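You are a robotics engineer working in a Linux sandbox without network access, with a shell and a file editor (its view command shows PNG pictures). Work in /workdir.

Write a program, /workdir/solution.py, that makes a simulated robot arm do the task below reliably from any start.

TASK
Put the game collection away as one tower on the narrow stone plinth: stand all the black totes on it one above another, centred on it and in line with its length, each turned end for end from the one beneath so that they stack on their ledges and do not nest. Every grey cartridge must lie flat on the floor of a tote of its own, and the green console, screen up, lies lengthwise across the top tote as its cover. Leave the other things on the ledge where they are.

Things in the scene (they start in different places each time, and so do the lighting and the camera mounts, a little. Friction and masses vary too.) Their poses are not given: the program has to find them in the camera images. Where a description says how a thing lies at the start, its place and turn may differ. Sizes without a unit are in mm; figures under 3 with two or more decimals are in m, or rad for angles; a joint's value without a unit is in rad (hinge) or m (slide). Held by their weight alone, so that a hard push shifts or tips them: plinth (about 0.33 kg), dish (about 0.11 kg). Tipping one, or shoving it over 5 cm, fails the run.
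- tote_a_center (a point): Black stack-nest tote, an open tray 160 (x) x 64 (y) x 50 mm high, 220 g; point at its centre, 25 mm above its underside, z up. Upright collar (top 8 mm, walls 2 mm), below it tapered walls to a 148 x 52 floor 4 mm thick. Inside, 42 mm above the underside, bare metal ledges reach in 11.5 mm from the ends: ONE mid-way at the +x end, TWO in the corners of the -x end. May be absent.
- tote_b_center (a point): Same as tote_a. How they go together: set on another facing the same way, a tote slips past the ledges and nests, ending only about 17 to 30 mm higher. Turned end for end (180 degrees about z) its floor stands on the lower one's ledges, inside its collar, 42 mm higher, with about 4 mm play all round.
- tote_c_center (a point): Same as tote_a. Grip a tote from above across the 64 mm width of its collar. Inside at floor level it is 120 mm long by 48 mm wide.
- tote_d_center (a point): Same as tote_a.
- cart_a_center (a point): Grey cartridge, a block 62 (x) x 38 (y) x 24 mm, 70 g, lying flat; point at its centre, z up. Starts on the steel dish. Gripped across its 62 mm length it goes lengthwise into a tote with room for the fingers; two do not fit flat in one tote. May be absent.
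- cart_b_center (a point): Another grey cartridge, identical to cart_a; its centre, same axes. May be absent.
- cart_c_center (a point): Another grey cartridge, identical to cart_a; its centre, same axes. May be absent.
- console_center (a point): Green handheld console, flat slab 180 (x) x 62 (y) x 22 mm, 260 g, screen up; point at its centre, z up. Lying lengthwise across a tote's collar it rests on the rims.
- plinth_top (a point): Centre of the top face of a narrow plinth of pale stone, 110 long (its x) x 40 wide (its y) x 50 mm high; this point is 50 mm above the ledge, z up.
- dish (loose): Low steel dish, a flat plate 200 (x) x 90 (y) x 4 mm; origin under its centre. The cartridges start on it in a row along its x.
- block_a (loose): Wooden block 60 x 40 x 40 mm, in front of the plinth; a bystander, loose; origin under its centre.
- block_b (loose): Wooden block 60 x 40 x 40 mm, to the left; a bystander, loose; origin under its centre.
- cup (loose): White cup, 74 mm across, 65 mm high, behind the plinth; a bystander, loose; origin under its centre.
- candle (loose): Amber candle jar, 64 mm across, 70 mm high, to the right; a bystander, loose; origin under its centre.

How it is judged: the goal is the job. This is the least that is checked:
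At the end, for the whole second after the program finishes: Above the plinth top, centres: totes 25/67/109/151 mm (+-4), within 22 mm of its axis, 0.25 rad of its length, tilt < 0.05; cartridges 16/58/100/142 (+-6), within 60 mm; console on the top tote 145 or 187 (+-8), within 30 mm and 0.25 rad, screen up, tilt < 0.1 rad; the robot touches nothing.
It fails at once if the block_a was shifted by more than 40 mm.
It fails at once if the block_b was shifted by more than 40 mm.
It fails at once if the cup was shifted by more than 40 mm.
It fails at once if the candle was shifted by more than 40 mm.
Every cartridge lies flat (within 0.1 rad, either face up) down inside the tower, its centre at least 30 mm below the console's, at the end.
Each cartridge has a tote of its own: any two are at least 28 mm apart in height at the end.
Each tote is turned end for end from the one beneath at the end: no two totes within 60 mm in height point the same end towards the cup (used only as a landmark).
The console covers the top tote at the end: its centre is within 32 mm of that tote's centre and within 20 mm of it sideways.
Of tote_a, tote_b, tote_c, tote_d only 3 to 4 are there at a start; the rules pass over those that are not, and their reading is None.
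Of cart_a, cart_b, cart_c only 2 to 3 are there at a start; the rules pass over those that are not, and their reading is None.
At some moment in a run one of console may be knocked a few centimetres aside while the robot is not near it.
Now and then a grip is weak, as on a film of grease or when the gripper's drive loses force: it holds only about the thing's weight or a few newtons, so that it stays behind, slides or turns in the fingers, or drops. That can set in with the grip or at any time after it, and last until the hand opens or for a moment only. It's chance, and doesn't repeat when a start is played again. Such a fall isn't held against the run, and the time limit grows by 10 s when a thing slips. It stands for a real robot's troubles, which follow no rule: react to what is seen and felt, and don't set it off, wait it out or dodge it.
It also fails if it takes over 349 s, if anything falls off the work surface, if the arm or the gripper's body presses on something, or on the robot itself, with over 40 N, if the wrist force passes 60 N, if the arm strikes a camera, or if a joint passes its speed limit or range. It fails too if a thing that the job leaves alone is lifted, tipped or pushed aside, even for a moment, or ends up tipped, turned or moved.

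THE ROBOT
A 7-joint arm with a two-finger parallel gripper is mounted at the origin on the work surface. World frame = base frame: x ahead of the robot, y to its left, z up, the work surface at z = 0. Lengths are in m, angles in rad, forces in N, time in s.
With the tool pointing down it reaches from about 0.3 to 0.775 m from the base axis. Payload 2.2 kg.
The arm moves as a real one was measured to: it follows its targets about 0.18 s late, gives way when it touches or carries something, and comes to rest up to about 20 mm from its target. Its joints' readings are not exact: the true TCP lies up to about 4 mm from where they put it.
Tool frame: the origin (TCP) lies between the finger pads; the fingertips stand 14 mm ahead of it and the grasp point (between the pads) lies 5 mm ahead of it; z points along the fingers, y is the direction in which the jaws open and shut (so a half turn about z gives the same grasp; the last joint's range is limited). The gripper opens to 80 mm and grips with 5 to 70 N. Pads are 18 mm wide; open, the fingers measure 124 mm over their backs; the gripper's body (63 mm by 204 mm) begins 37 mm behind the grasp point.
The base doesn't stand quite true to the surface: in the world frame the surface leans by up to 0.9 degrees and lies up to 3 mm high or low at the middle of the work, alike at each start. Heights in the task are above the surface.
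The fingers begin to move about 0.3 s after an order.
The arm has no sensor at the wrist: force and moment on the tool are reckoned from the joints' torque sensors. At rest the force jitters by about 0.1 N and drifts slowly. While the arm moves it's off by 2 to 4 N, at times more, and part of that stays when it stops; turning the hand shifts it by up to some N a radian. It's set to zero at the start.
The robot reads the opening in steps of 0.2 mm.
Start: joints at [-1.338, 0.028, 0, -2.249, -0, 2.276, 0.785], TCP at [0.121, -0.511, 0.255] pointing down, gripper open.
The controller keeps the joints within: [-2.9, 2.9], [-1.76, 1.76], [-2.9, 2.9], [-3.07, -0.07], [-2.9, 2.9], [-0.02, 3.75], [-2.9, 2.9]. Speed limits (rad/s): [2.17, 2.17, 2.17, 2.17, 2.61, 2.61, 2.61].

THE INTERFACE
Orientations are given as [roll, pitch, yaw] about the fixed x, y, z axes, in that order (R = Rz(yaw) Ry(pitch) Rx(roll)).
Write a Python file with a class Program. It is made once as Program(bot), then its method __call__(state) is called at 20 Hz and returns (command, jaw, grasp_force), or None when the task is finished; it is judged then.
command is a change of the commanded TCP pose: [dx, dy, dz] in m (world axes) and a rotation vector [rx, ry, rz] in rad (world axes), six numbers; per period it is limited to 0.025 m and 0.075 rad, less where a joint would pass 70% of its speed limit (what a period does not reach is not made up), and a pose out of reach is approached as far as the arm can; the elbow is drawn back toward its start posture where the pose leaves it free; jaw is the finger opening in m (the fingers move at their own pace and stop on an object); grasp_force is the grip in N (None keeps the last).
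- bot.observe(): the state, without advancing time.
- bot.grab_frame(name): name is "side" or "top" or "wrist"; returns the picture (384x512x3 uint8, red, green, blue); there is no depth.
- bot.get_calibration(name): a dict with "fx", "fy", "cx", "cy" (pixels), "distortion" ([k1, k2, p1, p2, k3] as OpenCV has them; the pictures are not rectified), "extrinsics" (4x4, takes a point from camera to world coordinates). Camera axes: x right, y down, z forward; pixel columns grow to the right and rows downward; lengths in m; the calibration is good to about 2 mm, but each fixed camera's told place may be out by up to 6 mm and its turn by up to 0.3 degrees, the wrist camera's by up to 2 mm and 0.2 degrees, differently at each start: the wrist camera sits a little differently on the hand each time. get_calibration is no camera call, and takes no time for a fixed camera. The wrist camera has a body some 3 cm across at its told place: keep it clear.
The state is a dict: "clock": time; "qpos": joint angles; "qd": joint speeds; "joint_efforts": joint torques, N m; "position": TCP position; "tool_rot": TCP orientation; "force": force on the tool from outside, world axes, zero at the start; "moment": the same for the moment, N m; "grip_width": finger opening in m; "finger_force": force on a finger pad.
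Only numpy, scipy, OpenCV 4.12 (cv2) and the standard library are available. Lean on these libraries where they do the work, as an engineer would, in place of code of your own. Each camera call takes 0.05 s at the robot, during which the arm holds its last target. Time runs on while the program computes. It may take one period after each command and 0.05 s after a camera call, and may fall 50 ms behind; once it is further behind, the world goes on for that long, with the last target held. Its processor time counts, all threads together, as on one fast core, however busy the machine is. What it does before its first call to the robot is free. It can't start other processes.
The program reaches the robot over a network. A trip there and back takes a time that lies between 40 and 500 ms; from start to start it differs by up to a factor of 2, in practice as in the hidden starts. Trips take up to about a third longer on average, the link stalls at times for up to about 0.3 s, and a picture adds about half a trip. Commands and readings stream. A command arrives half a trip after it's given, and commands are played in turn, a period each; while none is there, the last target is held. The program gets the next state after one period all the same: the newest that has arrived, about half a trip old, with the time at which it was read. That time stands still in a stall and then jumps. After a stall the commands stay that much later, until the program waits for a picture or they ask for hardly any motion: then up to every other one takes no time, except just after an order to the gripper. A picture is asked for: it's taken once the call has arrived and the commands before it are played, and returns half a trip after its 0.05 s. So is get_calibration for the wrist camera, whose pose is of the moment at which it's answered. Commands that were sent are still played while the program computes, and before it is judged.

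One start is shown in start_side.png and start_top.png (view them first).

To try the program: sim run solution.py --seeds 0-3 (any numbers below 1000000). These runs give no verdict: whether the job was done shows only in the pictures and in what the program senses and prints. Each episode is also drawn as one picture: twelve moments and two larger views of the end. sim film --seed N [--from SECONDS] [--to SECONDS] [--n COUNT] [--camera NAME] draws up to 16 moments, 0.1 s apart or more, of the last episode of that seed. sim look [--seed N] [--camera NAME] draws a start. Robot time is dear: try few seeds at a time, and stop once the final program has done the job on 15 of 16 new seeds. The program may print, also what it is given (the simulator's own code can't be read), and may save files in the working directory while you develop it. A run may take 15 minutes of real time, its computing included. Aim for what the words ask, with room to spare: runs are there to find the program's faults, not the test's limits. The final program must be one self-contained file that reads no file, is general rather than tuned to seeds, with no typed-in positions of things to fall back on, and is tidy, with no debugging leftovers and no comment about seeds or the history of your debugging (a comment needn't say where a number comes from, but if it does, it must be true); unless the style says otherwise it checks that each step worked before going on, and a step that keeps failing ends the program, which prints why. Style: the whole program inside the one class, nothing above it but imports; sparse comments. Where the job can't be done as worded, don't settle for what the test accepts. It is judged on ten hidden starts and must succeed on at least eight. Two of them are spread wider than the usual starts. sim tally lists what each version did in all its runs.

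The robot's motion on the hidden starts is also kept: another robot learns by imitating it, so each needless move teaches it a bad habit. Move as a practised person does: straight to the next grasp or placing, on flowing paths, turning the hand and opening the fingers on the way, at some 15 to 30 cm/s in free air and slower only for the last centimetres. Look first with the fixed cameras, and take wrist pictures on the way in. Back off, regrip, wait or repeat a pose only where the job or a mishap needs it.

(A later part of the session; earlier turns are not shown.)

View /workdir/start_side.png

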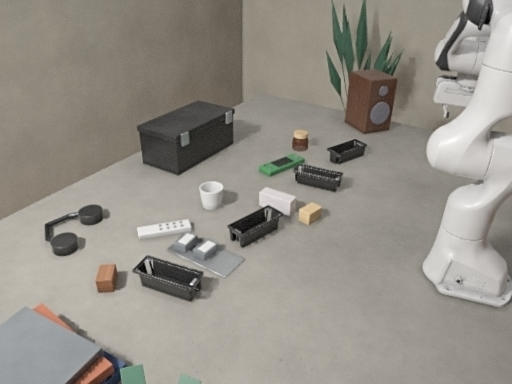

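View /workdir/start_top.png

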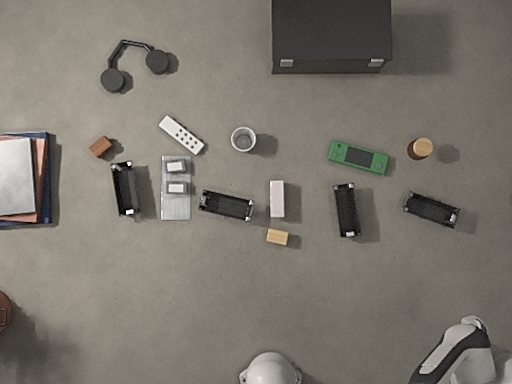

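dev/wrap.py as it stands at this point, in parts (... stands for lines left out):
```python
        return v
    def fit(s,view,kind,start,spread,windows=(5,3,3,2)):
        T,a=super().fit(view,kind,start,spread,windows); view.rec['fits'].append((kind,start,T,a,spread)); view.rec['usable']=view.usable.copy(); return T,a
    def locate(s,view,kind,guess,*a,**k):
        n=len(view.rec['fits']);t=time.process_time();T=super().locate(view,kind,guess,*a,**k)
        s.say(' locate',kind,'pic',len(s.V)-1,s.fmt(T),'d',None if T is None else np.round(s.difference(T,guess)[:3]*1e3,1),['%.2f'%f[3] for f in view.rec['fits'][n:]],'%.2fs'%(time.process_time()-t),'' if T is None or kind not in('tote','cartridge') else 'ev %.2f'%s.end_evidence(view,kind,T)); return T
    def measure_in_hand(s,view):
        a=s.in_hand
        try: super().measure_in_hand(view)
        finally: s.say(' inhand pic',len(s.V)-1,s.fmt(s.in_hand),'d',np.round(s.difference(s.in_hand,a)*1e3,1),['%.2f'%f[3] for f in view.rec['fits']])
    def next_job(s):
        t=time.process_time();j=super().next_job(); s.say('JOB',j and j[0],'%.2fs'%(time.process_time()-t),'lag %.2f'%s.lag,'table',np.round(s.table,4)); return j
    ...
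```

```bash
cd /workdir; cp data/run_2.pkl data/geo2.pkl; cat > dev/geo.py <<'E'
import pickle,numpy as np,cv2
from scipy.optimize import least_squares
np.set_printoptions(precision=1,suppress=True,linewidth=200)
exec(open('solution.py').read());P=Program(None)
L,V,EV=pickle.load(open('data/geo2.pkl','rb'));V=V[1:]
C=np.array([(x,y+.004,.024) for x in(-.0223,.0223) for y in(-.0121,.0121)])
obs=[P.project(P.make_view(v['im'],v['cal'],v['cam']),P.apply(v['fits'][-1][2],C)) for v in V]
Q=np.array([v['state']['qpos'] for v in V]);TA=np.array([v['state']['joint_efforts'] for v in V]);c=V[0]['cal'];T0=V[0]['fits'][-1][2]
mount=np.linalg.inv(P.kinematics(Q[0])[0])@V[0]['cam']
QL=np.array([l[0]['qpos'] for l in L]);tl=np.array([l[0]['clock'] for l in L]);S=[]
for v in V:
    z=QL[0].copy()
    for q in list(QL[tl<v['t']])+[v['state']['qpos']]: z=np.clip(z,q-.001,q+.001)
    S.append((q-z)/.001)
S=np.array(S)
def res(x,sig):
    p=x*sig;T=P.nudged(T0,p[:6]);o=[]
    for q,ob,s,ta in zip(Q,obs,S,TA):
        cam=P.kinematics(q+p[6:13]+p[22:29]*s+p[29:36]*(q-Q[0]))[0]@P.nudged(mount,p[13:19]);X=P.apply(np.linalg.inv(cam)@T,C*[1+p[36],1+p[36],1])
        o.append(X[:,:2]/X[:,2:]*(c['fx']+p[19])+[c['cx']+p[20],c['cy']+p[21]]-ob)
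    return np.r_[np.ravel(o)/.3,x]
base=np.r_[[.01]*3,[.02]*3,[0]*7,[.0015]*3,[.003]*3,0,0,0,[0]*14,.01]
for name,ch in (('base',{}),('joint',{(6,13):.02}),('mount',{(16,19):.03}),('intr',{(19,22):8}),('backlash',{(22,29):.003}),('backlash+j',{(22,29):.003,(6,13):.01}),('gain',{(29,36):.02})):
    sig=base.copy()
    for (a,b),s in ch.items(): sig[a:b]=s
    r=least_squares(res,np.zeros(37),args=(sig,));p=r.x*sig
    print(name,'rms px %.2f'%(r.fun[:-37].std()*.3),'mount',p[13:19]*1e3,[p[a:b]*(1 if a==19 else 1e3) for a,b in ch])
    if name in('base','backlash+j'): print((r.fun[:-37]*.3).reshape(-1,4,2).mean(1).T)
print(S.T)
E
python3 dev/geo.py
```

```text
base rms px 0.99 mount [  0.    1.2 -15.2  18.3  12.9 -25.7] []
[[-0.2  0.2  0.2  0.  -0.3 -0.3 -0.2  0.4  0.4  0.7  1.1  0.1 -2.3  2.9 -2.  -0.4  0.3  0.1 -0.7]
 [ 0.3  0.7  0.3 -0.2  0.4 -0.8  0.3  0.1 -0.   0.3  0.8 -0.8 -0.3  2.5 -1.4 -1.3  0.3  0.3 -1.5]]
joint rms px 0.75 mount [  6.6   1.5  -3.4   8.  -24.9  -2.1] [array([-22.9, -40.9,   9.6, -22.9,  31.2,  22.8, -63. ])]
mount rms px 0.98 mount [ -0.3   0.6 -15.1  19.   14.2 -35.7] [array([ 19. ,  14.2, -35.7])]
intr rms px 0.97 mount [ -2.    1.5 -10.8  10.7  -3.5 -27.3] [array([-10. ,   3. ,   6.1])]
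backlash rms px 0.61 mount [ -1.    3.9  -8.8  21.4  16.3 -20.5] [array([-0.4, -0. , -0.8, -0. , -4.4, -0.8, -2.3])]
backlash+j rms px 0.51 mount [ 2.2  1.8 -4.3  8.3 -6.1 -4.7] [array([-0.5, -0.1, -0.5,  0.1, -3.7, -0.2, -1.6]), array([ -7.1,  -1.5,   0.6,  -2.6,  25. ,   6.9, -45.1])]
[[-0.   0.4  0.1 -0.2 -0.4 -0.5  0.   0.4 -0.1  0.4  0.2  0.6 -0.1  0.9 -0.2 -0.5 -0.4 -0.5 -0.3]
 [-0.1  0.2 -0.2 -0.3 -0.2 -0.6  0.3  0.5  0.1 -0.3  0.7 -0.5  1.2  1.3  0.3 -0.5 -0.8 -0.5 -0.7]]
gain rms px 0.88 mount [ -1.1   1.3 -16.7  15.1  24.9 -22.7] [array([  5. ,  19.2,  -3.4,  18.4, -22.8,  37.2,   3.6])]
[[ 1.   1.   1.   1.   1.   1.   0.2 -1.  -1.   1.   1.  -1.  -1.   1.   1.  -1.   0.4  0.9 -1. ]
 [ 1.  -1.   1.   0.8 -1.   1.   1.   1.   1.  -1.   1.  -1.   0.2  1.  -1.   0.2  0.6  0.1  0.1]
 [-1.  -1.  -1.  -1.  -1.  -1.  -1.  -1.  -1.  -1.  -1.  -1.  -1.   1.  -1.  -1.   1.  -0.9  1. ]
 [ 1.  -1.   1.   1.  -1.   1.  -1.   1.   1.  -1.   1.  -1.  -1.   1.  -1.   1.  -1.  -0.6  1. ]
 [ 1.   1.   1.   1.   1.   1.   1.   1.   1.   1.   1.   1.  -1.   1.  -1.  -1.   1.   1.  -1. ]
 [ 1.   1.   1.   1.   1.  -0.6  1.  -1.  -1.   1.  -1.   1.   1.  -1.   1.  -1.   1.  -1.  -0.2]
 [-1.  -1.  -1.  -1.  -1.  -1.   1.  -1.  -1.   1.   1.  -1.   1.   1.   1.  -1.  -1.   1.  -1. ]]
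```

```bash
cd /workdir/dev; python3 - <<'E'
from ed import *
ed('vision','''                return sign * (profile[:, :-8]''','''                if kind == "cartridge":  # the label's edge, not that of the grey body around it
                    profile = np.maximum(profile, .6 * profile.max(1, keepdims=True))
                return sign * (profile[:, :-8]''',
'''            inner = abs(slope(rim)[0]) * (rim > 0)
            slopes.append(np.stack([edge, inner]) /''','''            inner, outer = (abs(slope(s * rim)[0]) if rim.any() else 0 * edge for s in (1, -1))
            slopes.append(np.stack([edge - outer, inner]) /''',
'''            prior, step = self.difference(start, T), np.zeros(6)
''','''            firmness = np.kron(np.eye(2), start[:3, :3].T) / np.array(spread)[:, None]
            prior, step = firmness @ self.difference(start, T), np.zeros(6)
''','''np.diag(1 / np.array(spread))]),
                                       np.concatenate([miss * weight, prior / spread]), rcond=None)[0]''','''firmness]), np.r_[miss * weight, prior], rcond=None)[0]''',
'''"""Fit a thing's outlines to image edges. Returns its pose and the share of the outline that agrees."""''',
'''"""Fit a thing's outlines to image edges, within about `spread` of a starting pose along its own axes.

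        Returns the pose and the share of the outline that agrees."""''')
between('task','    def locate(','    def check_contents','''    def locate(self, view, kind, guess, reach, turn=.15, heights=(0.,), others=()):
        """A thing's pose from a wrist picture, or None if it is not near the guess."""
        cell, angle = {"tote": (.001 if reach < .05 else .0015, .04), "cartridge": (.0015, .1)}.get(kind, (.002, .1))
        turns = np.linspace(-turn, turn, 2 * round(turn / angle) + 1)
        offset = self.pose(y=self.OUTLINES[kind][0][2])
        windows = (5, 5, 5) if kind == "tote" else (5, 3, 3, 2)
        best, most = None, .55
        for height in heights:
            around = self.nudged(guess, [0, 0, height, 0, 0, 0])
            matches = self.search(view, kind, around @ offset, reach, turns, cell, 2 + 2 * (reach > .1))
            for start in [T @ np.linalg.inv(offset) for _, T in matches] + [around]:
                for lean in (.01, .2):
                    T, agreed = self.fit(view, kind, start, (.01, .01, .006, lean, lean, .1), windows)
                    agreed -= .2 * (lean > .1)
                    if agreed > most and all(np.linalg.norm((T - other.T)[:3, 3]) > .014 for other in others):
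                        best, most = T, agreed
                    if most > .72:
                        return self.oriented(view, kind, best)
        return None if best is None else self.oriented(view, kind, best)

    def remeasure(self, view, thing):
        """Update a thing's pose from a wrist picture, and with it the table and the top camera's error."""
        others = [t for t in self.things if t.kind == thing.kind and t is not thing]
        if thing.lost:
            heights = [0., .025, .05]
            if self.distance(thing.T, self.plinth.T) < .15:
                heights += [self.height(t.T) + .046 for t in self.tower[-1:]]
            T = self.locate(view, thing.kind, thing.T, .11, np.pi / 2, heights, others)
        else:
            reach, turn = (.07, .6) if thing.kind == "console" else (.024, .15)
            T = self.locate(view, thing.kind, thing.T, reach, turn, others=others)
        if T is None:
            thing.lost = True
            raise self.Mishap(f"a {thing.kind} is not where it was expected")
        if thing.rough and not thing.lost and thing.kind != "console":
            self.note_table(T, .004 * (thing.kind == "cartridge"))
            self.top_samples += 1
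            shift = (T - thing.T)[:2, 3] / self.top_samples
            self.top_error += shift
            for other in self.things:
                if other.rough:
                    other.T = self.on_table(*(other.T[:2, 3] + shift), self.heading(other.T), .004 * (other.kind == "cartridge"))
        thing.T, thing.rough, thing.lost = T, False, False

    def measure_in_hand(self, view):
        """Where the held thing really is in the fingers; it may have slid down or swung about the pads."""
        kind, pads = self.held.kind, self.pose(z=.005)
        along = self.pose(y=self.OUTLINES[kind][0][2])
        spread = (.004, .004, .004, .02, .02, .02) if kind == "cartridge" else (.004, .001, .002, .01, .02, .01)
        slips = itertools.product((0, *np.outer(np.arange(1, 8) * .08, (-1, 1)).ravel()), (0, .004, .008, .012), (0, -.004, .004))
        best, most = None, .45
        for swing, slide, shift in sorted(slips, key=lambda s: abs(s[0]) + 20 * s[1] + abs(s[2])):
            slipped = pads @ self.pose(shift, 0, slide, pitch=swing) @ np.linalg.inv(pads) @ self.in_hand
            T, agreed = self.fit(view, kind, view.hand @ slipped, spread, (10, 8, 4))
            agreed -= .1 * (swing != 0 or slide != 0)
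            if agreed > most:
                best, most = T, agreed
            if most > .78 or most > .62 and (swing or slide):
                break
        if best is None:
            raise self.Mishap(f"the {kind} does not sit properly in the fingers")
        best = self.oriented(view, kind, best) if kind == "cartridge" else best
        length, width, top = self.SIZE[kind]
        self.mask(view, self.apply(best, list(itertools.product((-length, length), (-width, width), (0, top)))))
        self.in_hand = np.linalg.inv(view.hand) @ best
        if kind == "cartridge" and not self.mount_checked:
            # The jaws hold it centred, so what seems off centre is the camera's own offset.
            self.mount[1, 3] -= self.in_hand[1, 3]
            self.mount_checked = True

'''.replace('''        along = self.pose(y=self.OUTLINES[kind][0][2])
''',''))
ed('head','''        self.held = self.in_hand = None
''','''        self.held = self.in_hand = None
        self.mount_checked, self.tower_in_doubt = False, False
''')
ed('task','''        if T is not None and abs(T[2, 3] - floor[2, 3]) < .006 and self.tilt(T, floor) < .15:
            return
''','''        if T is not None and self.lies_in(tote, T):
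            return
''','''    def tower_heading(self):''','''    def lies_in(self, tote, T):
        return self.contains(tote, T) and abs((T - tote.T)[2, 3] - self.TOTE_FLOOR) < .006 and self.tilt(T, tote.T) < .12

    def tower_heading(self):''',
'''        if not consoles:
''','''        if self.tower_in_doubt and self.tower:
            return "checking the tower", self.look_at_tower()
        if not consoles:
''',
'''        solids = self.solids(others + self.dish)
''','''        solids = self.solids(others + self.dish)
        solids[:len(others), 5] += [.04 * (t.kind == "console") for t in others]  # it may have been knocked aside
''',
'''            if thing.kind == "tote":
                self.check_contents(view, thing)
                if before''','''            if thing.kind == "tote":
                self.check_contents(view, thing)
                if before''',
'''        yield from self.pick(cartridge)
''','''        yield from self.pick(cartridge)
''')
between('task','    def seat_on_tower','    def stack','''    def seat_on_tower(self, kind, like):
        """A tote's or the console's pose on the top tote or the plinth, pointing the nearer way to the heading `like`."""
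        base = self.tower[-1].T if self.tower else self.plinth.T
        heading = self.heading(base) + np.pi * (np.cos(self.heading(base) - like) < 0)
        height = self.STACK_PITCH if self.tower and kind == "tote" else .05
        return self.on_table(*base[:2, 3], heading, self.height(base)) @ self.pose(z=height)

    def held_seat(self):
        return self.seat_on_tower(self.held.kind, self.tower_heading() + np.pi * (self.in_hand[0, 0] < 0))

    def in_place(self, thing):
        """Whether a tote or the console stands as the tower's next storey."""
        seat = self.seat_on_tower(thing.kind, self.heading(thing.T))
        if thing.kind == "tote" and self.tower and thing.T[:3, 0] @ self.tower[-1].T[:3, 0] > 0:
            return False
        if thing.kind == "console" and self.of_kind("tote"):
            return False
        return (abs((thing.T - seat)[2, 3]) < .005 and self.tilt(thing.T, seat) < .04
                and self.distance(thing.T, seat) < .009 and thing.T[:3, 0] @ seat[:3, 0] > np.cos(.08))

''')
between('task','    def stack','    def move_aside','''    def stack(self, tote, turn):
        if not (yield from self.pick(tote, (turn,))):
            return
        seat = self.held_seat()
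        if self.tower:
            yield from self.travel(self.holding_at(seat, .03))
            self.measure_in_hand((yield from self.wrist_view()))
        else:
            # The tote hides what is beneath it, so the plinth is looked at from the side it is approached from.
            side = np.sign((tote.T - seat)[:3, 3] @ seat[:3, 1])
            yield from self.travel(self.holding_at(seat @ self.pose(y=.112 * side), .06))
            view = yield from self.wrist_view()
            self.measure_in_hand(view)
            T, agreed = self.fit(view, "plinth", self.plinth.T, (.005, .005, .002, .005, .005, .05), (12, 6, 3, 2))
            if agreed > .55:
                self.plinth.T, self.plinth.rough = T, False
        view, released = yield from self.add_to_tower(tote, .018)
        if self.distance(tote.T, released) < .006:
            # The next tote meets this one midway between the heights of these two measurements.
            tote.T[:3, 3] = (tote.T + released)[:3, 3] / 2
        self.check_contents(view, tote)

    def cover(self, console):
        yield from self.pick(console)
        yield from self.travel(self.holding_at(self.held_seat(), .025))
        self.measure_in_hand((yield from self.wrist_view()))
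        yield from self.add_to_tower(console, .012)

    def add_to_tower(self, thing, creep):
        yield from self.set_down(self.held_seat(), creep)
        released = thing.T
        yield from self.travel(self.hover(self.pose(*self.goal), .08))
        view = yield from self.wrist_view()
        self.remeasure(view, thing)
        if not self.in_place(thing):
            raise self.Mishap(f"the {thing.kind} does not sit properly on the tower")
        self.tower.append(thing)
        return view, released

    def look_at_tower(self):
        top = self.tower[-1]
        yield from self.travel(self.hover(self.pose(*top.T[:3, 3], self.tower_heading()) @ self.grip_pose("tote", 0.), .08), jaw=.08)
        view = yield from self.wrist_view()
        self.tower_in_doubt = False
        self.tower.pop()
        self.remeasure(view, top)
        if not self.in_place(top):
            raise self.Mishap("the top of the tower has shifted")
        self.tower.append(top)
        self.check_contents(view, top)

''')
between('task','    def find_again',None,'''    def find_again(self, thing):
        """Look for a thing from above where it was lost; failing that, swing aside and use the top camera."""
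        if thing.looked_for:
            yield from self.find_from_top(thing)
        thing.looked_for = True
        bearing = np.arctan2(thing.T[1, 3], thing.T[0, 3])
        above = self.pose(*thing.T[:3, 3], np.clip(self.goal[3], bearing - 1.6, bearing + 3.2), 0, np.pi)
        near_tower = self.tower and self.distance(thing.T, self.plinth.T) < .15
        rise = max(.19, self.height(self.tower[-1].T) + .2 if near_tower else 0)
        yield from self.travel(self.hover(above, .08, rise), jaw=.08)
        view = yield from self.wrist_view()
        self.remeasure(view, thing)
        thing.looked_for = False
        if thing.kind == "cartridge":
            for tote in self.of_kind("tote") + self.tower[-1:]:
                if not tote.cartridge and self.lies_in(tote, thing.T):
                    tote.cartridge = thing
                    self.things.remove(thing)
        elif self.in_place(thing):
            self.tower.append(thing)
            self.check_contents(view, thing)

    def find_from_top(self, thing):
        bearing = np.arctan2(thing.T[1, 3], thing.T[0, 3])
        bearing -= np.sign(bearing) * 1.1
        yield from self.travel(self.pose(.45 * np.cos(bearing), .45 * np.sin(bearing), .3, bearing, 0, np.pi), jaw=.08)
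        others = [t for t in self.things if t is not thing and not t.lost]
        found = self.find_all(self.top_view(), thing.kind, 3, others)
        self.state = self.bot.observe()
        if not found:
            raise self.Mishap(f"a {thing.kind} is nowhere to be seen")
        thing.T = min(found, key=lambda t: self.distance(t.T, thing.T)).T

    def recover(self):
        """Stop, and leave the hand empty and open."""
        thing, at_slip = self.held, self.hand()
        yield from self.brake()
        if thing and self.state["grip_width"] < self.held_width - .008:
            self.held, self.load = None, 0.
            if self.distance(at_slip @ self.in_hand, thing.T) > .015:
                fallen = at_slip @ self.in_hand
                thing.T, thing.lost = self.on_table(*fallen[:2, 3], self.heading(fallen)), True
                self.tower_in_doubt |= self.distance(fallen, self.plinth.T) < .18
            self.jaw = self.opening
        elif thing:
            try:
                yield from self.put_aside()
            except self.Mishap:
                if self.height(self.hand() @ self.in_hand) < .04:
                    yield from self.release(self.opening)
                    thing.lost = True

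    def run(self):
        self.wrist_calibration = self.bot.get_calibration("wrist")
        self.state = self.bot.observe()
        self.mount = np.linalg.inv(self.hand()) @ self.wrist_calibration["extrinsics"]
        before = self.state["clock"]
        view = self.top_view()
        lag = (self.bot.observe()["clock"] - before) / 1.5 + .1
        self.things = self.find_things(view)
        if not (self.of_kind("plinth") and self.of_kind("console") and self.of_kind("tote")):
            print("Giving up: the plinth, the console or the totes could not be found.")
            return
        self.plinth = self.of_kind("plinth")[0]
        self.dish = [self.Thing("dish", c.T) for c in self.of_kind("cartridge")]
        self.state = self.bot.observe()
        self.start_servo(lag)

        tries, fewest_left = 0, len(self.things)
        while tries < 9:
            left = len(self.things) - len(self.tower)
            tries, fewest_left = tries + 1 if left >= fewest_left else 0, min(left, fewest_left)
            name = "planning"
            try:
                if self.held:
                    raise self.Mishap(f"the {self.held.kind} could not be put down")
                job = self.next_job()
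                if job is None:
                    print("The tower is complete.")
                    return
                name, steps = job
                yield from steps
            except self.Mishap as mishap:
                print(f"While {name}: {mishap}.")
                yield from self.recover()
        print(f"Giving up: {name} keeps failing.")
''')
ed('head','self.lost = False','self.lost = self.looked_for = False')
ed('vision','''        ledges_off = cv2.morphologyEx(view.grey, cv2.MORPH_OPEN, np.ones((7, 7)))
        view.ground = cv2.medianBlur(view.grey.astype(np.uint8), 71).astype(np.float32) + 1
''','','''            source = SimpleNamespace(**{**vars(view), "grey": ledges_off}) if kind == "tote" else view
            found += self.find_all(source, kind, count, found)
''','''            found += self.find_all(view, kind, count, found)
''','''        length, width, top = self.SIZE[kind]
        core =''','''        ground = cv2.medianBlur(view.grey.astype(np.uint8), 71).astype(np.float32) + 1
        if kind == "tote":  # without the bright ledges
            view = SimpleNamespace(**{**vars(view), "grey": cv2.morphologyEx(view.grey, cv2.MORPH_OPEN, np.ones((7, 7)))})
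        length, width, top = self.SIZE[kind]
        core =''','view.ground, inside','ground, inside')
ed('task','''        view = self.make_view(self.bot.grab_frame("top"), calibration, camera)
        view.ground = cv2.medianBlur(view.grey.astype(np.uint8), 71).astype(np.float32) + 1
        return view
''','''        return self.make_view(self.bot.grab_frame("top"), calibration, camera)
''')
E
cat >> wrap.py <<'E'
    def add_to_tower(s,th,c):
        v,rel=yield from super().add_to_tower(th,c); d=(th.T-rel)[:3,3]*1e3; r=th.T[:2,3]/np.hypot(*th.T[:2,3])
        s.say(' LOOKBIAS rad %.1f tan %.1f z %.1f'%(d[:2]@r,r[0]*d[1]-r[1]*d[0],d[2]),'plinth',s.fmt(s.plinth.T),s.plinth.rough); return v,rel
E
sed -i "s/\['%.2f'%f\[3\] for f in view.rec\['fits'\]\])/len(view.rec['fits']),['%.2f'%f[3] for f in view.rec['fits'][:8]])/; s/view.rec\['fits'\]\[n:\]\]/view.rec['fits'][n:n+8]]/" wrap.py
cd ..;  OMP_NUM_THREADS=1 python3 dev/counts.py; dev/go.sh 2 5 0; for s in 2 0 5; do python3 dev/show.py $s; done
```

```text
0:32 1:33 2:32 3:32 4:32 5:42 6:32 7:42 8:42 9:43 10:33 11:32 12:33 13:42 14:43 15:43 16:33 17:32 18:42 19:32 20:42 21:33 22:33 23:33 24:32 25:43 26:42 27:33 28:33 29:32 30:32 31:43 32:32 33:43 34:32 35:42 36:43 37:43 38:42 39:42 40:32 41:42 42:43 43:32 44:33 45:33 46:33 47:32 48:33 49:42 50:33 51:42 52:43 53:32 54:43 55:33 56:43 57:32 58:32 59:33 60:33 61:42 62:33 63:42
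seed 2: ran (169.65 s, 0.64 s of it while the program computed)
  peaks (forces smoothed over 0.04 s; joint_speed as a share of its limit): {'wrist_N': 10.14, 'joint_speed': 0.51}
  printed:
    While stacking a tote: the hand ran into something.
    While stacking a tote: the tote would not go down onto its seat.
    While stacking a tote: the tote would not go down onto its seat.
    While stacking a tote: the tote would not go down onto its seat.
    While stacking a tote: the tote would not go down onto its seat.
    While stacking a tote: the tote would not go down onto its seat.
    While stacking a tote: the hand ran into something.
    While stacking a tote: the tote slipped out of the fingers.
    While stacking a tote: the tote would not go down onto its seat.
    While stacking a tote: the tote would not go down onto its seat.
    Giving up: stacking a tote keeps failing.
seed 2 drawn, picture: /workdir/pics/film_75_2.png
seed 5: ran (113.58 s, 0.6 s of it while the program computed)
  peaks (forces smoothed over 0.04 s; joint_speed as a share of its limit): {'wrist_N': 8.81, 'joint_speed': 0.59}
  printed:
    While stacking a tote: a cartridge does not lie flat in its tote.
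    While loading a cartridge: the fingers did not close squarely on a cartridge.
    While loading a cartridge: the fingers did not close squarely on a cartridge.
    While covering the tower: the console slipped out of the fingers.
    The tower is complete.
seed 5 drawn, picture: /workdir/pics/film_77_5.png
seed 0: ran (66.49 s, 0.47 s of it while the program computed)
  peaks (forces smoothed over 0.04 s; joint_speed as a share of its limit): {'wrist_N': 9.88, 'joint_speed': 0.57}
  printed:
    While stacking a tote: the tote slipped out of the fingers.
    The tower is complete.
seed 0 drawn, picture: /workdir/pics/film_76_0.png
1.0 JOB loading a cartridge 0.03s lag 0.27 table [0. 0. 0.]
3.9  locate cartridge pic 1 [592.6 -271.8 5.0 | 0.002 -0.000 2.076] d [-8.  -3.2  1. ] ['1.00'] 0.00s ev 2.83
5.9  picked err [ 0.9 -0.2 -1.4 -2.  -0.   0.1] w 61.7 f 50 open 0.078 [-0.7 -0.0 23.6 | 3.142 0.000 -1.571]
8.3  inhand pic 2 [0.4 -0.8 22.3 | -3.119 -0.005 -1.574] d [  1.   -0.8  -1.3  -4.9 -22.4  -2.8] 1 ['1.00']
8.3  locate tote pic 2 [363.9 -351.2 2.6 | -0.002 0.000 -1.679] d [1.5 1.5 1.7] ['0.79'] 0.01s ev 2.92
10.3  release err [ 0.8 -0.6  3.8 -0.  -1.   1.6] F [-1.2  0.9  0.6]
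10.9 JOB stacking a tote 0.02s lag 0.32 table [ 0.0004 -0.0042 -0.0041]
13.5  locate tote pic 3 [365.4 -350.1 3.1 | -0.005 -0.007 -1.679] d [1.5 1.1 0.5] ['0.76'] 0.01s ev 2.86
13.5  locate cartridge pic 3 [365.1 -353.2 6.5 | 0.005 0.008 1.463] d [-0.3 -3.2 -0.6] ['1.00'] 0.00s ev 2.12
15.4  picked err [ 0.9  0.3  0.6  1.1 -0.8 -1.9] w 63.6 f 50 open 0.08 [0.4 -0.0 50.6 | -3.142 0.000 0.000]
17.9  inhand pic 4 [-4.5 -0.0 50.7 | 3.142 0.000 0.001] d [-5.  -0.   0.1 -0.1  0.5  1.3] 4 ['0.02', '0.62', '0.07', '0.34']
21.0  inhand pic 5 [-4.4 0.3 55.0 | -3.141 -0.000 0.001] d [ 0.1  0.3  4.4  1.1 -0.8 -0. ] 4 ['0.68', '0.31', '0.11', '0.92']
21.9 MISHAP w 63.6 f 50 [482.8 30.7 107.3 | 3.136 0.004 -0.341]
25.5  release err [-0.9  0.1  4.8  2.3  1.  -1.7] F [-1.6 -0.8  1.5]
26.1 JOB stacking a tote 0.02s lag 0.31 table [ 0.0004 -0.0042 -0.0041]
27.7  locate tote pic 6 [357.6 -352.6 4.2 | -0.007 -0.009 -1.684] d [-1.5 -2.9 -0.4] ['0.94'] 0.01s ev 3.19
27.7  locate cartridge pic 6 [357.1 -357.9 7.5 | 0.007 0.011 1.459] d [-0.5 -5.3 -0.8] ['1.00'] 0.00s ev 2.76
29.6  picked err [ 0.5  0.4  0.9  1.5 -0.8 -3.1] w 63.6 f 39 open 0.08 [0.6 -0.0 50.9 | -3.142 0.000 0.000]
32.3  inhand pic 7 [-2.5 0.2 51.3 | -3.141 0.001 -0.004] d [-3.1  0.2  0.4  0.5  1.4 -3.8] 2 ['0.30', '0.86']
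35.3  inhand pic 8 [-2.2 0.1 51.1 | -3.141 0.008 -0.005] d [ 0.3 -0.1 -0.2 -0.2  6.6 -0.9] 1 ['0.86']
38.0  inhand pic 9 [-2.0 0.1 51.3 | -3.141 0.012 -0.006] d [ 0.2  0.   0.1  0.   4.3 -0.7] 1 ['0.86']
40.6  inhand pic 10 [-2.0 0.1 51.3 | -3.141 0.014 -0.006] d [ 0.1 -0.   0.   0.1  1.7 -0.4] 1 ['0.89']
40.6 MISHAP w 63.6 f 50 [481.9 31.7 121.0 | 3.135 0.015 -0.355]
44.0  release err [ 0.4  1.3  4.   0.7 -0.7  2.8] F [-0.9 -0.2  2.6]
44.6 JOB stacking a tote 0.02s lag 0.29 table [ 0.0004 -0.0042 -0.0041]
46.2  locate tote pic 11 [358.6 -351.4 4.2 | -0.005 -0.008 -1.684] d [-1.8 -2.7  0.3] ['0.95'] 0.01s ev 3.14
46.2  locate cartridge pic 11 [358.0 -356.6 7.4 | 0.006 0.010 1.460] d [-0.6 -5.2 -0.8] ['1.00'] 0.01s ev 2.80
48.1  picked err [ 0.6  0.5  0.8  1.3 -0.8 -2.1] w 63.6 f 50 open 0.08 [0.6 -0.0 50.8 | -3.142 0.000 0.000]
50.6  inhand pic 12 [-2.6 0.2 51.2 | -3.141 -0.002 -0.003] d [-3.2  0.2  0.4  0.4 -2.2 -2.6] 2 ['0.29', '0.86']
53.5  inhand pic 13 [-2.5 0.2 51.0 | -3.141 0.001 -0.002] d [ 0.1  0.  -0.2 -0.3  2.9  0.9] 1 ['0.92']
56.1  inhand pic 14 [-2.4 0.2 51.1 | 3.141 0.003 -0.002] d [ 0.1  0.   0.1 -0.4  2.4 -0.8] 1 ['0.92']
58.6  inhand pic 15 [-2.4 0.3 51.2 | 3.141 0.003 -0.002] d [-0.   0.1  0.1 -0.3  0.1  0.2] 1 ['0.94']
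58.6 MISHAP w 63.6 f 50 [482.0 31.8 120.9 | 3.136 0.006 -0.349]
61.9  release err [-0.8  0.7  3.9  1.4  0.7 -1. ] F [-2.  -1.4  3.2]
62.5 JOB stacking a tote 0.02s lag 0.30 table [ 0.0004 -0.0042 -0.0041]
64.0  locate tote pic 16 [357.1 -352.3 2.7 | -0.007 -0.014 -1.687] d [-2.1 -3.1 -1.2] ['0.90'] 0.01s ev 3.48
64.0  locate cartridge pic 16 [356.6 -357.3 7.7 | 0.007 0.014 1.458] d [-0.5 -5.1  1.1] ['1.00'] 0.00s ev 2.51
65.8  picked err [ 0.7  0.1  0.5  1.2 -0.6 -2.5] w 63.6 f 50 open 0.08 [0.3 -0.0 50.5 | -3.142 0.000 0.000]
68.3  inhand pic 17 [-3.2 0.2 49.4 | -3.141 0.002 -0.003] d [-3.5  0.2 -1.   0.4  1.6 -2.9] 2 ['0.30', '0.79']
71.3  inhand pic 18 [-3.1 0.3 49.4 | -3.141 0.004 -0.003] d [ 0.1  0.1 -0.1  0.1  2.5 -0.5] 1 ['0.89']
73.8  inhand pic 19 [-3.1 0.4 49.4 | -3.141 0.004 -0.004] d [-0.   0.   0.  -0.2 -0.5 -0.9] 1 ['0.88']
76.3  inhand pic 20 [-3.1 0.3 49.4 | -3.141 0.004 -0.004] d [-0.  -0.   0.  -0.2 -0.   0.4] 1 ['0.88']
76.3 MISHAP w 63.6 f 50 [482.5 31.8 119.4 | 3.135 0.007 -0.353]
79.6  release err [-0.7  0.7  3.9  0.5  0.5 -1.4] F [-2.   0.6  1.9]
80.2 JOB stacking a tote 0.02s lag 0.36 table [ 0.0004 -0.0042 -0.0041]
81.8  locate tote pic 21 [357.4 -352.3 2.8 | -0.008 -0.016 -1.688] d [-1.9 -3.1 -1. ] ['0.95'] 0.02s ev 3.22
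81.8  locate cartridge pic 21 [356.8 -357.3 7.7 | 0.008 0.017 1.455] d [-0.6 -5.   0.9] ['1.00'] 0.00s ev 2.49
83.7  picked err [ 0.7  0.3  0.7  1.5 -0.7 -2.6] w 63.6 f 50 open 0.08 [0.5 -0.0 50.7 | -3.142 0.000 0.000]
86.2  inhand pic 22 [-3.0 0.3 49.9 | -3.141 0.001 -0.003] d [-3.5  0.3 -0.9  0.6  1.5 -2.7] 2 ['0.29', '0.82']
89.1  inhand pic 23 [-2.6 0.2 49.5 | -3.141 0.009 -0.005] d [ 0.3 -0.1 -0.4 -0.4  7.3 -1.9] 1 ['0.91']
91.6  inhand pic 24 [-2.4 0.1 49.6 | -3.142 0.013 -0.005] d [ 0.2 -0.   0.1 -0.1  4.4 -0.1] 1 ['0.88']
94.1  inhand pic 25 [-2.2 0.1 49.8 | -3.141 0.017 -0.005] d [ 0.2 -0.   0.2  0.1  3.9  0.1] 1 ['0.88']
94.1 MISHAP w 63.6 f 50 [482.2 31.8 119.6 | 3.135 0.017 -0.352]
97.5  release err [-0.7  0.4  4.  -0.5  0.6 -3. ] F [-3.  -1.7  0.9]
98.2 JOB stacking a tote 0.02s lag 0.42 table [ 0.0004 -0.0042 -0.0041]
99.8  locate tote pic 26 [357.4 -352.5 2.9 | -0.007 -0.017 -1.692] d [-1.9 -2.9 -1. ] ['0.96'] 0.02s ev 3.23
99.8  locate cartridge pic 26 [356.8 -357.5 8.6 | 0.007 0.017 1.451] d [-0.6 -5.1  1.7] ['1.00'] 0.00s ev 2.82
101.7  picked err [ 0.7  0.5  1.1  1.7 -0.8 -2.3] w 63.6 f 50 open 0.08 [0.6 -0.0 51.1 | -3.142 0.000 0.000]
104.1  inhand pic 27 [-2.8 0.3 50.2 | -3.141 0.000 -0.002] d [-3.4  0.3 -1.   0.5  0.1 -1.7] 2 ['0.29', '0.85']
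107.2  inhand pic 28 [-2.5 0.2 49.9 | -3.141 0.007 -0.004] d [ 0.3 -0.  -0.3 -0.4  6.9 -2.4] 1 ['0.94']
109.7  inhand pic 29 [-2.3 0.2 50.1 | -3.142 0.012 -0.004] d [ 0.2 -0.   0.2 -0.   4.9  0.5] 1 ['0.93']
112.3  inhand pic 30 [-2.1 0.2 50.2 | -3.142 0.015 -0.004] d [ 0.1  0.   0.1  0.   2.6 -0.2] 1 ['0.91']
112.3 MISHAP w 63.6 f 50 [482.0 31.6 120.3 | 3.135 0.016 -0.351]
115.6  release err [-0.3  0.7  4.   0.7 -0.4 -1.7] F [-1.9 -0.3  0.6]
116.3 JOB stacking a tote 0.02s lag 0.31 table [ 0.0004 -0.0042 -0.0041]
117.9  locate tote pic 31 [358.0 -351.9 4.4 | -0.006 -0.009 -1.697] d [-1.7 -2.6  0.5] ['0.99'] 0.01s ev 3.11
117.9  locate cartridge pic 31 [357.1 -357.1 8.4 | 0.006 0.010 1.450] d [-0.9 -5.2  0.1] ['1.00'] 0.01s ev 2.92
119.9  picked err [ 0.5  0.5  0.6  1.2 -0.6 -2.9] w 63.6 f 50 open 0.08 [0.7 -0.0 50.6 | -3.142 0.000 0.000]
122.4  inhand pic 32 [-2.4 0.2 51.1 | -3.141 0.000 -0.003] d [-3.1  0.2  0.5  0.5  0.4 -2.9] 2 ['0.29', '0.86']
123.8 MISHAP w 63.6 f 50 [479.9 30.0 102.6 | 3.139 0.002 -0.343]
127.4  release err [-0.5  0.2  4.   0.9  0.9 -3. ] F [-2.1  0.5  2.5]
127.9 JOB stacking a tote 0.02s lag 0.30 table [ 0.0004 -0.0042 -0.0041]
129.6  locate tote pic 33 [357.7 -352.5 4.2 | -0.007 -0.010 -1.700] d [-1.8 -2.7  0.3] ['0.96'] 0.02s ev 3.23
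129.6  locate cartridge pic 33 [356.6 -357.4 7.7 | 0.007 0.011 1.445] d [-1.1 -5.  -0.5] ['1.00'] 0.01s ev 2.18
131.4  picked err [ 0.6  0.4  1.1  1.5 -0.6 -3.5] w 63.6 f 50 open 0.08 [0.5 -0.0 51.1 | -3.142 0.000 0.000]
132.1 MISHAP w 54.3 f 0 [360.3 -353.2 75.3 | -3.140 -0.005 -1.700]
132.4 JOB stacking a tote 0.02s lag 0.28 table [ 0.0004 -0.0042 -0.0041]
133.5  locate tote pic 34 [360.4 -353.0 3.8 | -0.006 -0.012 -1.709] d [ 2.7 -0.6 -0.4] ['0.97'] 0.01s ev 3.23
133.5  locate cartridge pic 34 [359.2 -357.8 6.5 | 0.006 0.015 1.440] d [-1.2 -4.8 -1.3] ['1.00'] 0.00s ev 2.79
135.4  picked err [ 0.5 -0.2  0.3  0.5 -0.1  1.9] w 63.6 f 50 open 0.08 [-0.1 -0.0 50.3 | -3.142 0.000 0.000]
138.0  inhand pic 35 [-3.5 0.2 50.1 | -3.141 -0.003 0.001] d [-3.3  0.2 -0.2  0.6 -2.7  1.2] 2 ['0.31', '0.85']
141.1  inhand pic 36 [-3.5 0.3 50.2 | -3.141 -0.003 0.000] d [-0.   0.1  0.1  0.1 -0.4 -1.1] 1 ['0.88']
143.6  inhand pic 37 [-3.4 0.3 50.2 | -3.141 -0.002 -0.000] d [ 0.   0.   0.  -0.1  0.7 -0.4] 1 ['0.88']
146.2  inhand pic 38 [-3.4 0.3 50.3 | -3.141 -0.001 -0.001] d [ 0.   0.   0.  -0.1  0.9 -0.3] 1 ['0.88']
146.2 MISHAP w 63.6 f 50 [482.2 31.8 120.1 | 3.135 0.002 -0.349]
149.6  release err [-0.7  0.7  4.   1.4  0.3 -2. ] F [-2.3 -0.5  0.5]
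150.2 JOB stacking a tote 0.02s lag 0.29 table [ 0.0004 -0.0042 -0.0041]
151.9  locate tote pic 39 [357.6 -352.1 4.3 | -0.006 -0.009 -1.712] d [-1.6 -2.9  0.3] ['0.96'] 0.01s ev 3.11
151.9  locate cartridge pic 39 [356.3 -357.1 7.8 | 0.007 0.011 1.434] d [-1.4 -5.  -0.4] ['1.00'] 0.00s ev 1.94
153.8  picked err [ 0.6  0.5  1.1  1.6 -1.1 -2.5] w 63.6 f 39 open 0.08 [0.7 -0.0 51.1 | -3.142 0.000 0.000]
156.3  inhand pic 40 [-2.6 0.2 51.5 | -3.141 -0.002 -0.003] d [-3.3  0.2  0.4  0.4 -1.6 -2.6] 2 ['0.29', '0.86']
159.2  inhand pic 41 [-2.2 0.1 51.4 | -3.142 0.009 -0.004] d [ 0.5 -0.1 -0.1 -0.3 10.6 -1.8] 1 ['0.92']
161.7  inhand pic 42 [-1.9 0.1 51.6 | -3.141 0.014 -0.004] d [ 0.2  0.   0.2  0.1  5.3 -0.2] 1 ['0.94']
164.3  inhand pic 43 [-2.0 0.2 51.6 | -3.141 0.013 -0.004] d [-0.1  0.   0.1  0.1 -1.7  0.5] 1 ['0.89']
164.3 MISHAP w 63.6 f 50 [481.6 31.7 121.5 | 3.135 0.018 -0.352]
167.6  release err [-0.2  0.8  3.9  1.  -0.2 -1. ] F [-1.6 -1.4 -0.3]
0.8 JOB loading a cartridge 0.03s lag 0.30 table [0. 0. 0.]
3.7  locate cartridge pic 1 [558.8 -228.5 6.3 | 0.003 -0.000 1.890] d [-5.5 -6.2  2.3] ['1.00'] 0.01s ev 2.50
5.6  picked err [ 0.  -1.2 -1.5 -3.4  2.1 -4.9] w 61.7 f 50 open 0.078 [0.5 -0.0 23.5 | 3.142 0.000 -1.571]
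7.8  inhand pic 2 [1.6 -0.3 22.8 | -3.124 0.001 -1.573] d [  1.1  -0.3  -0.7   1.  -17.8  -2.4] 1 ['1.00']
7.8  locate tote pic 2 [487.6 -88.9 2.5 | 0.006 0.003 3.006] d [ 2.3 -3.6  1.2] ['0.89'] 0.02s ev 3.03
9.7  release err [ 1.2 -0.3  3.2 -1.9 -0.4  0.6] F [ -7.1 -14.7   0.3]
10.3 JOB stacking a tote 0.03s lag 0.31 table [ 0.0017 -0.001  -0.0029]
12.9  locate tote pic 3 [486.2 -88.4 3.0 | 0.005 0.003 2.997] d [-1.4  0.5  0.5] ['0.80'] 0.01s ev 3.29
12.9  locate cartridge pic 3 [487.7 -90.1 6.1 | 0.005 0.003 3.002] d [ 1.5 -1.8 -0.9] ['1.00'] 0.01s ev 3.57
14.8  picked err [ 0.6  0.6  0.6  0.3  0.4 -1.8] w 63.6 f 50 open 0.08 [-0.5 -0.0 50.6 | 3.142 0.000 3.142]
16.4  inhand pic 4 [-1.1 0.3 51.0 | 3.141 0.002 3.140] d [-0.6  0.3  0.5  0.7 -1.5 -1.3] 1 ['0.96']
18.1  release err [-0.4 -0.2  4.8  0.5 -2.7  7.6] F [-9.8 -2.2 -1.9]
20.2  locate tote pic 5 [470.8 13.2 52.8 | 0.003 0.005 2.746] d [ 0.5 -2.5  0.7] ['0.96'] 0.01s ev 3.12
20.2  LOOKBIAS rad 0.5 tan -2.5 z 0.7 plinth [470.4 15.8 -0.2 | 0.004 0.001 2.740] False
20.2  locate cartridge pic 5 [471.7 10.9 56.6 | 0.004 0.005 2.749] d [ 1.2 -3.6  0.2] ['1.00'] 0.01s ev 3.65
20.2 JOB loading a cartridge 0.01s lag 0.32 table [ 0.0017 -0.001  -0.0029]
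22.4  locate cartridge pic 6 [678.3 -182.2 2.1 | 0.004 0.002 1.985] d [ 5.1  3.1 -4. ] ['1.00'] 0.00s ev 2.44
24.3  picked err [ 0.4  0.5  0.3  2.2 -0.9  2.3] w 61.7 f 49 open 0.078 [-0.6 -0.0 25.3 | 3.142 0.000 -1.571]
27.2  inhand pic 7 [0.7 0.2 21.0 | -3.136 -0.010 -1.568] d [  1.3   0.2  -4.2 -10.4  -6.1   2.4] 1 ['1.00']
27.2  locate tote pic 7 [368.6 -376.0 5.5 | -0.004 -0.015 -2.494] d [-3.1  3.1  0.5] ['0.92'] 0.01s ev 3.15
29.1  release err [ 0.6  0.8  2.2  2.6 -1.2 -0.2] F [-3.5  0.9 -0.1]
29.9 JOB stacking a tote 0.00s lag 0.33 table [ 0.0012 -0.0168 -0.0054]
32.6  locate tote pic 8 [370.5 -376.6 4.7 | -0.001 -0.019 -2.500] d [ 1.8 -0.5 -0.8] ['0.80'] 0.02s ev 3.29
32.6  locate cartridge pic 8 [370.7 -378.8 7.7 | 0.001 0.019 0.649] d [ 0.2 -2.2 -1. ] ['1.00'] 0.01s ev 3.40
34.6  picked err [ 0.5  0.5  3.3  3.8 -3.1  1.2] w 63.6 f 50 open 0.08 [0.9 -0.0 53.3 | -3.142 0.000 0.000]
37.8  inhand pic 9 [-2.0 -0.0 53.5 | 3.141 0.005 -0.006] d [-2.9 -0.   0.2 -0.2  5.1 -5.7] 2 ['0.35', '0.94']
39.2  release err [-0.3 -0.1  2.8 -0.9 -7.   4.7] F [-7.1 -0.3 -1.4]
41.2  locate tote pic 10 [471.8 11.6 94.0 | -0.012 0.004 -0.393] d [ 0.5 -2.8 -0.7] ['0.93'] 0.02s ev 3.11
41.2  LOOKBIAS rad 0.4 tan -2.9 z -0.7 plinth [470.4 15.8 -0.2 | 0.004 0.001 2.740] False
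41.2  locate cartridge pic 10 [474.0 13.4 96.8 | 0.012 -0.004 2.742] d [ 2.3  0.3 -1.6] ['1.00'] 0.00s ev 3.60
41.2 JOB stacking a tote 0.00s lag 0.33 table [ 0.0012 -0.0168 -0.0054]
42.9  locate tote pic 11 [431.4 198.0 0.4 | 0.015 -0.001 2.159] d [ 1.   2.9 -1. ] ['0.90'] 0.02s ev 2.88
45.0  picked err [ 1.  -0.8 -0.3 -2.  -0.7  0.3] w 63.6 f 50 open 0.08 [-1.3 -0.0 49.8 | 3.142 0.000 3.142]
45.7 MISHAP w 49.0 f 0 [435.8 199.1 78.2 | 3.130 -0.001 -0.983]
46.1 JOB stacking a tote 0.00s lag 0.34 table [ 0.0009 -0.0159 -0.0069]
47.4  locate tote pic 12 [433.9 198.8 1.7 | 0.015 0.000 2.153] d [2.5 0.8 1.3] ['0.82'] 0.01s ev 2.90
49.2  picked err [ 0.5 -0.1  0.7 -0.8 -0.   1. ] w 63.6 f 50 open 0.08 [-0.4 -0.0 50.7 | 3.142 0.000 3.142]
51.6  inhand pic 13 [-3.3 -0.0 50.5 | -3.141 -0.009 3.139] d [-2.9 -0.  -0.1 -0.2  8.9 -2.8] 2 ['0.39', '0.91']
53.0  release err [ 0.2 -0.1  3.  -0.4 -5.  -1.2] F [-7.7 -3.2 -2.5]
55.0  locate tote pic 14 [472.7 10.9 135.9 | 0.013 -0.009 2.742] d [-0.1 -2.4 -0.9] ['0.97'] 0.02s ev 3.22
55.0  LOOKBIAS rad -0.1 tan -2.4 z -0.9 plinth [470.4 15.8 -0.2 | 0.004 0.001 2.740] False
55.0 JOB covering the tower 0.00s lag 0.28 table [ 0.0009 -0.0159 -0.0069]
57.3  locate console pic 15 [634.0 297.7 -0.4 | -0.004 0.006 0.391] d [ 15.4 -55.    3.1] ['0.81'] 0.01s 
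59.2  picked err [-0.2 -0.1  1.   0.7 -0.6 -1.2] w 61.7 f 50 open 0.078 [0.2 -0.0 22.0 | -3.142 0.000 0.000]
61.7  inhand pic 16 [0.9 0.3 20.7 | 3.140 0.001 -0.003] d [ 0.7  0.3 -1.3 -1.1  1.3 -2.8] 1 ['0.82']
63.0  release err [ 0.8  1.   3.  -1.3 -1.6 -0.7] F [-10.1  -1.6  -0.9]
65.1  locate console pic 17 [474.5 9.5 186.2 | -0.012 -0.002 -0.406] d [ 0.2 -3.9 -0.6] ['0.91'] 0.01s 
65.1  LOOKBIAS rad 0.1 tan -3.9 z -0.6 plinth [470.4 15.8 -0.2 | 0.004 0.001 2.740] False
65.1 JOB None 0.00s lag 0.28 table [ 0.0009 -0.0159 -0.0069]
0.9 JOB loading a cartridge 0.04s lag 0.41 table [0. 0. 0.]
4.1  locate cartridge pic 1 [616.7 -228.8 3.5 | 0.001 0.000 1.263] d [ 2.3 -4.9 -0.5] ['1.00'] 0.01s ev 3.53
6.1  picked err [ 0.8 -0.1 -1.5 -3.1 -0.2 -1.9] w 61.7 f 50 open 0.078 [-0.8 -0.0 23.5 | 3.142 0.000 -1.571]
9.2  inhand pic 2 [-1.5 -0.3 21.9 | -3.134 -0.007 -1.565] d [-0.7 -0.3 -1.7 -6.8 -7.9  5.5] 1 ['1.00']
9.2  locate tote pic 2 [384.7 220.8 1.0 | -0.000 0.001 -1.054] d [-6.3  0.6  0.9] ['0.81'] 0.01s ev 3.60
11.3  release err [ 1.8  0.4  2.   0.4 -1.8 -0.4] F [-0.2 -5.4  1.7]
11.9 JOB moving the console clear 0.05s lag 0.41 table [ 0.0003 -0.0013  0.0025]
14.4  locate console pic 3 [638.2 251.8 -1.8 | 0.002 -0.003 0.574] d [ 5.1  1.3 -2.5] ['0.94'] 0.01s 
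16.4  picked err [-0.8 -0.4  1.1  1.3 -1.4  2.6] w 61.7 f 50 open 0.078 [-39.1 -0.0 22.0 | -3.142 0.000 0.000]
19.7  release err [-1.5 -0.5  1.2 -4.3  1.6  7.7] F [-0.  -5.9  0.6]
20.3 JOB stacking a tote 0.04s lag 0.40 table [ 0.0003 -0.0013  0.0025]
23.0  locate tote pic 4 [385.4 218.1 -0.2 | -0.000 0.001 -1.059] d [ 0.7 -2.8 -1.2] ['0.82'] 0.01s ev 3.54
23.0  locate cartridge pic 4 [389.9 217.1 2.9 | 0.000 -0.001 2.083] d [ 4.5 -0.9 -0.9] ['0.34', '0.68', '0.12', '0.10', '1.00'] 0.02s ev 2.74
24.9  picked err [-0.4  1.3  2.   1.7  2.2 -2.1] w 63.6 f 40 open 0.08 [1.4 -0.0 52.0 | -3.142 0.000 0.000]
27.2  inhand pic 5 [-1.9 -0.0 51.1 | 3.141 0.010 -0.005] d [-3.3 -0.  -1.  -0.4  9.6 -4.6] 2 ['0.37', '0.90']
28.9  release err [-0.1 -1.4  3.7 -0.3  0.1 -4.8] F [-2.  -3.2  0. ]
31.1  locate tote pic 6 [530.9 129.1 50.4 | -0.001 0.000 -0.212] d [ 1.  -2.2 -0.4] ['0.93'] 0.02s ev 2.67
31.1  LOOKBIAS rad 0.4 tan -2.4 z -0.4 plinth [529.9 132.8 -0.4 | -0.002 -0.001 2.938] False
31.1  locate cartridge pic 6 [534.4 131.3 52.7 | 0.001 -0.002 2.939] d [ 4.   1.1 -1.8] ['1.00'] 0.00s ev 4.62
31.1 JOB loading a cartridge 0.02s lag 0.30 table [ 0.0003 -0.0013  0.0025]
33.5  locate cartridge pic 7 [682.3 -237.4 4.8 | 0.004 -0.002 1.273] d [ 3.1 -1.1  1.3] ['1.00'] 0.01s ev 3.21
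35.5  picked err [ 0.4  1.1 -0.1  0.6 -0.7  4. ] w 61.7 f 50 open 0.078 [-0.1 -0.0 24.9 | 3.142 0.000 -1.571]
38.0  inhand pic 8 [-0.9 0.1 24.2 | -3.125 -0.017 -1.564] d [ -0.9   0.1  -0.7 -17.1 -16.6   7.3] 1 ['1.00']
38.0  locate tote pic 8 [439.7 -385.1 3.4 | -0.002 -0.001 -2.150] d [ 2.  -0.9  4.1] ['0.91'] 0.02s ev 2.64
40.0  release err [ 1.1  0.4  2.5  2.6 -3.7 -0. ] F [-1.6 -2.   0.9]
40.6 JOB stacking a tote 0.00s lag 0.34 table [ 0.0008 -0.0085 -0.0041]
43.2  locate tote pic 9 [441.0 -381.7 3.3 | -0.000 -0.006 -2.146] d [ 1.3  3.4 -0.1] ['0.90'] 0.01s ev 2.24
43.2  locate cartridge pic 9 [440.6 -385.1 9.3 | 0.000 0.005 1.000] d [-0.4 -3.4  1.9] ['1.00'] 0.01s ev 2.87
45.1  picked err [-0.7 -1.3  0.4 -3.6  3.3  1.6] w 63.6 f 50 open 0.08 [1.7 -0.0 50.4 | 3.142 0.000 3.142]
48.4  inhand pic 10 [2.1 -0.1 50.7 | -3.141 0.003 -3.141] d [ 0.4 -0.1  0.3 -0.2 -3.   1.1] 1 ['0.82']
49.8  release err [ 0.1  1.9  2.4 -1.3 -4.7  3.7] F [-4.  -4.9 -1.4]
51.8  locate tote pic 11 [535.6 127.6 93.6 | 0.008 -0.005 2.928] d [ 4.5 -4.6  1.1] ['0.71', '0.70', '0.67', '0.62'] 0.02s ev 3.23
51.8  LOOKBIAS rad 3.3 tan -5.5 z 1.1 plinth [529.9 132.8 -0.4 | -0.002 -0.001 2.938] False
51.8  locate cartridge pic 11 [539.3 127.6 115.5 | 0.009 -0.005 2.922] d [ 3.6 -0.1 17.9] ['0.50', '0.50', '0.17', '0.16', '0.66', '0.42', '0.30', '0.31'] 0.04s ev 0.25
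51.8 MISHAP w 79.9 f 0 [529.2 130.6 235.9 | 3.141 -0.000 -0.212]
52.2 JOB loading a cartridge 0.01s lag 0.31 table [ 0.0008 -0.0085 -0.0041]
54.6  locate cartridge pic 12 [524.0 129.1 112.5 | -0.008 0.005 -0.222] d [-15.3   1.5  -3. ] ['0.71', '0.90', '0.41', '0.41', '0.14', '0.14'] 0.02s ev 0.07
59.3 MISHAP w 37.0 f 0 [524.6 128.8 138.5 | -3.134 0.008 1.347]
59.6 JOB loading a cartridge 0.01s lag 0.40 table [ 0.0008 -0.0085 -0.0041]
61.2  locate cartridge pic 13 [521.8 127.9 110.6 | -0.005 0.007 -0.213] d [-2.1 -1.2 -1.9] ['0.65', '0.64', '0.39', '0.40', '0.61', '0.85'] 0.02s ev 0.25
65.7 MISHAP w 37.0 f 1 [522.9 128.9 136.0 | -3.139 0.004 1.360]
66.0 JOB loading a cartridge 0.01s lag 0.31 table [ 0.0008 -0.0085 -0.0041]
67.5  locate cartridge pic 14 [532.2 125.8 97.6 | -0.006 0.009 -0.111] d [ 10.4  -2.1 -13. ] ['1.00'] 0.01s ev 2.50
69.5  picked err [-0.7 -0.  -0.2  0.5  1.1 -0.4] w 61.5 f 50 open 0.078 [0.1 -0.0 27.8 | 3.142 0.000 1.571]
72.4  inhand pic 15 [2.0 0.1 29.0 | 3.119 0.008 1.568] d [  1.9   0.1   1.2  -8.1 -22.3  -2.2] 1 ['1.00']
72.4  locate tote pic 15 [432.4 -84.0 1.5 | 0.007 0.008 1.216] d [ 1.3  1.7 -0.1] ['0.39', '0.43', '0.65', '0.67'] 0.02s ev 2.97
74.4  release err [ 1.6 -0.2  3.1 -0.2 -3.2  1. ] F [ 5.4 -4.5  1.1]
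75.0 JOB stacking a tote 0.00s lag 0.32 table [ 0.0007 -0.0084 -0.0041]
77.7  locate tote pic 16 [433.1 -82.7 3.1 | 0.006 0.010 1.216] d [0.8 1.2 1.6] ['0.54', '0.76', '0.66', '0.64'] 0.02s ev 2.52
77.7  locate cartridge pic 16 [435.2 -85.0 7.7 | 0.006 0.009 1.211] d [ 2.  -2.3  0.6] ['1.00'] 0.00s ev 2.53
79.6  picked err [ 0.4 -0.5  1.  -0.1  0.1 -2. ] w 63.6 f 50 open 0.08 [0.3 -0.0 51.0 | -3.142 0.000 0.000]
82.2  inhand pic 17 [3.6 -0.0 52.4 | 3.141 -0.005 -0.002] d [ 3.3 -0.   1.4 -0.4 -5.4 -2.5] 3 ['0.62', '0.55', '0.97']
83.5  release err [ 0.2  0.3  1.5  1.1 -1.   0.8] F [-3.6 -3.6  2.1]
85.7  locate tote pic 18 [536.9 125.4 133.8 | -0.007 0.003 -0.217] d [ 0.7 -2.7 -0.8] ['0.88'] 0.01s ev 3.05
85.7  LOOKBIAS rad 0.0 tan -2.8 z -0.8 plinth [529.9 132.8 -0.4 | -0.002 -0.001 2.938] False
85.7  locate cartridge pic 18 [533.5 123.6 138.7 | -0.007 0.003 -0.221] d [-3.1 -3.2  0.5] ['1.00'] 0.00s ev 3.15
85.7 JOB stacking a tote 0.00s lag 0.36 table [ 0.0007 -0.0084 -0.0041]
88.4  locate tote pic 19 [550.1 357.7 -0.8 | -0.011 -0.003 -1.643] d [4.7 2.8 0.3] ['0.71', '0.80', '0.35', '0.40'] 0.03s ev 3.02
90.3  picked err [ 0.3 -0.2  1.1 -1.6 -1.5 -0.9] w 63.6 f 50 open 0.08 [0.3 -0.0 51.1 | 3.142 0.000 3.142]
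93.5  inhand pic 20 [3.4 0.1 50.8 | 3.141 0.004 -3.140] d [ 3.1  0.1 -0.3  0.4 -4.5  1.6] 3 ['0.60', '0.54', '0.97']
94.9  release err [ 1.3 -0.7  2.9  0.6 -2.6 -3.2] F [-1.2 -3.9  1.9]
97.0  locate tote pic 21 [539.1 123.9 176.2 | 0.007 0.000 2.917] d [ 0.8 -2.4 -0.4] ['0.92'] 0.01s ev 3.59
97.0  LOOKBIAS rad 0.2 tan -2.5 z -0.4 plinth [529.9 132.8 -0.4 | -0.002 -0.001 2.938] False
97.0 JOB covering the tower 0.00s lag 0.34 table [ 0.0008 -0.008  -0.0037]
99.4  locate console pic 22 [448.2 403.3 -0.8 | -0.003 -0.007 0.617] d [ 64.6 -20.9  -1. ] ['0.77'] 0.01s 
101.5  picked err [-1.6  0.7  2.4 -1.  -3.  -5.5] w 61.7 f 50 open 0.078 [0.9 -0.0 23.4 | -3.142 0.000 0.000]
102.3 MISHAP w 48.4 f 0 [450.3 406.0 47.4 | 3.140 -0.001 0.613]
102.6 JOB covering the tower 0.00s lag 0.41 table [ 0.0008 -0.008  -0.0037]
104.1  locate console pic 23 [448.7 404.5 -0.3 | 0.001 -0.006 0.610] d [0.6 1.2 0.5] ['0.95'] 0.01s 
105.9  picked err [ 0.6 -0.1  1.4 -0.9 -1.5  2. ] w 61.7 f 46 open 0.078 [-0.4 -0.0 22.4 | -3.142 0.000 0.000]
108.5  inhand pic 24 [-1.9 -0.1 22.4 | 3.139 -0.013 0.002] d [ -1.5  -0.1   0.   -3.1 -13.3   1.7] 1 ['0.88']
109.7  release err [ 0.3 -0.2  2.5 -0.1 -0.6 -3.4] F [-1.8 -4.1  2.3]
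112.1  locate console pic 25 [541.2 122.9 226.4 | -0.007 -0.008 -0.230] d [ 1.8 -2.2 -0. ] ['0.90'] 0.01s 
112.1  LOOKBIAS rad 1.2 tan -2.5 z -0.0 plinth [529.9 132.8 -0.4 | -0.002 -0.001 2.938] False
112.1 JOB None 0.00s lag 0.43 table [ 0.0008 -0.008  -0.0037]
```

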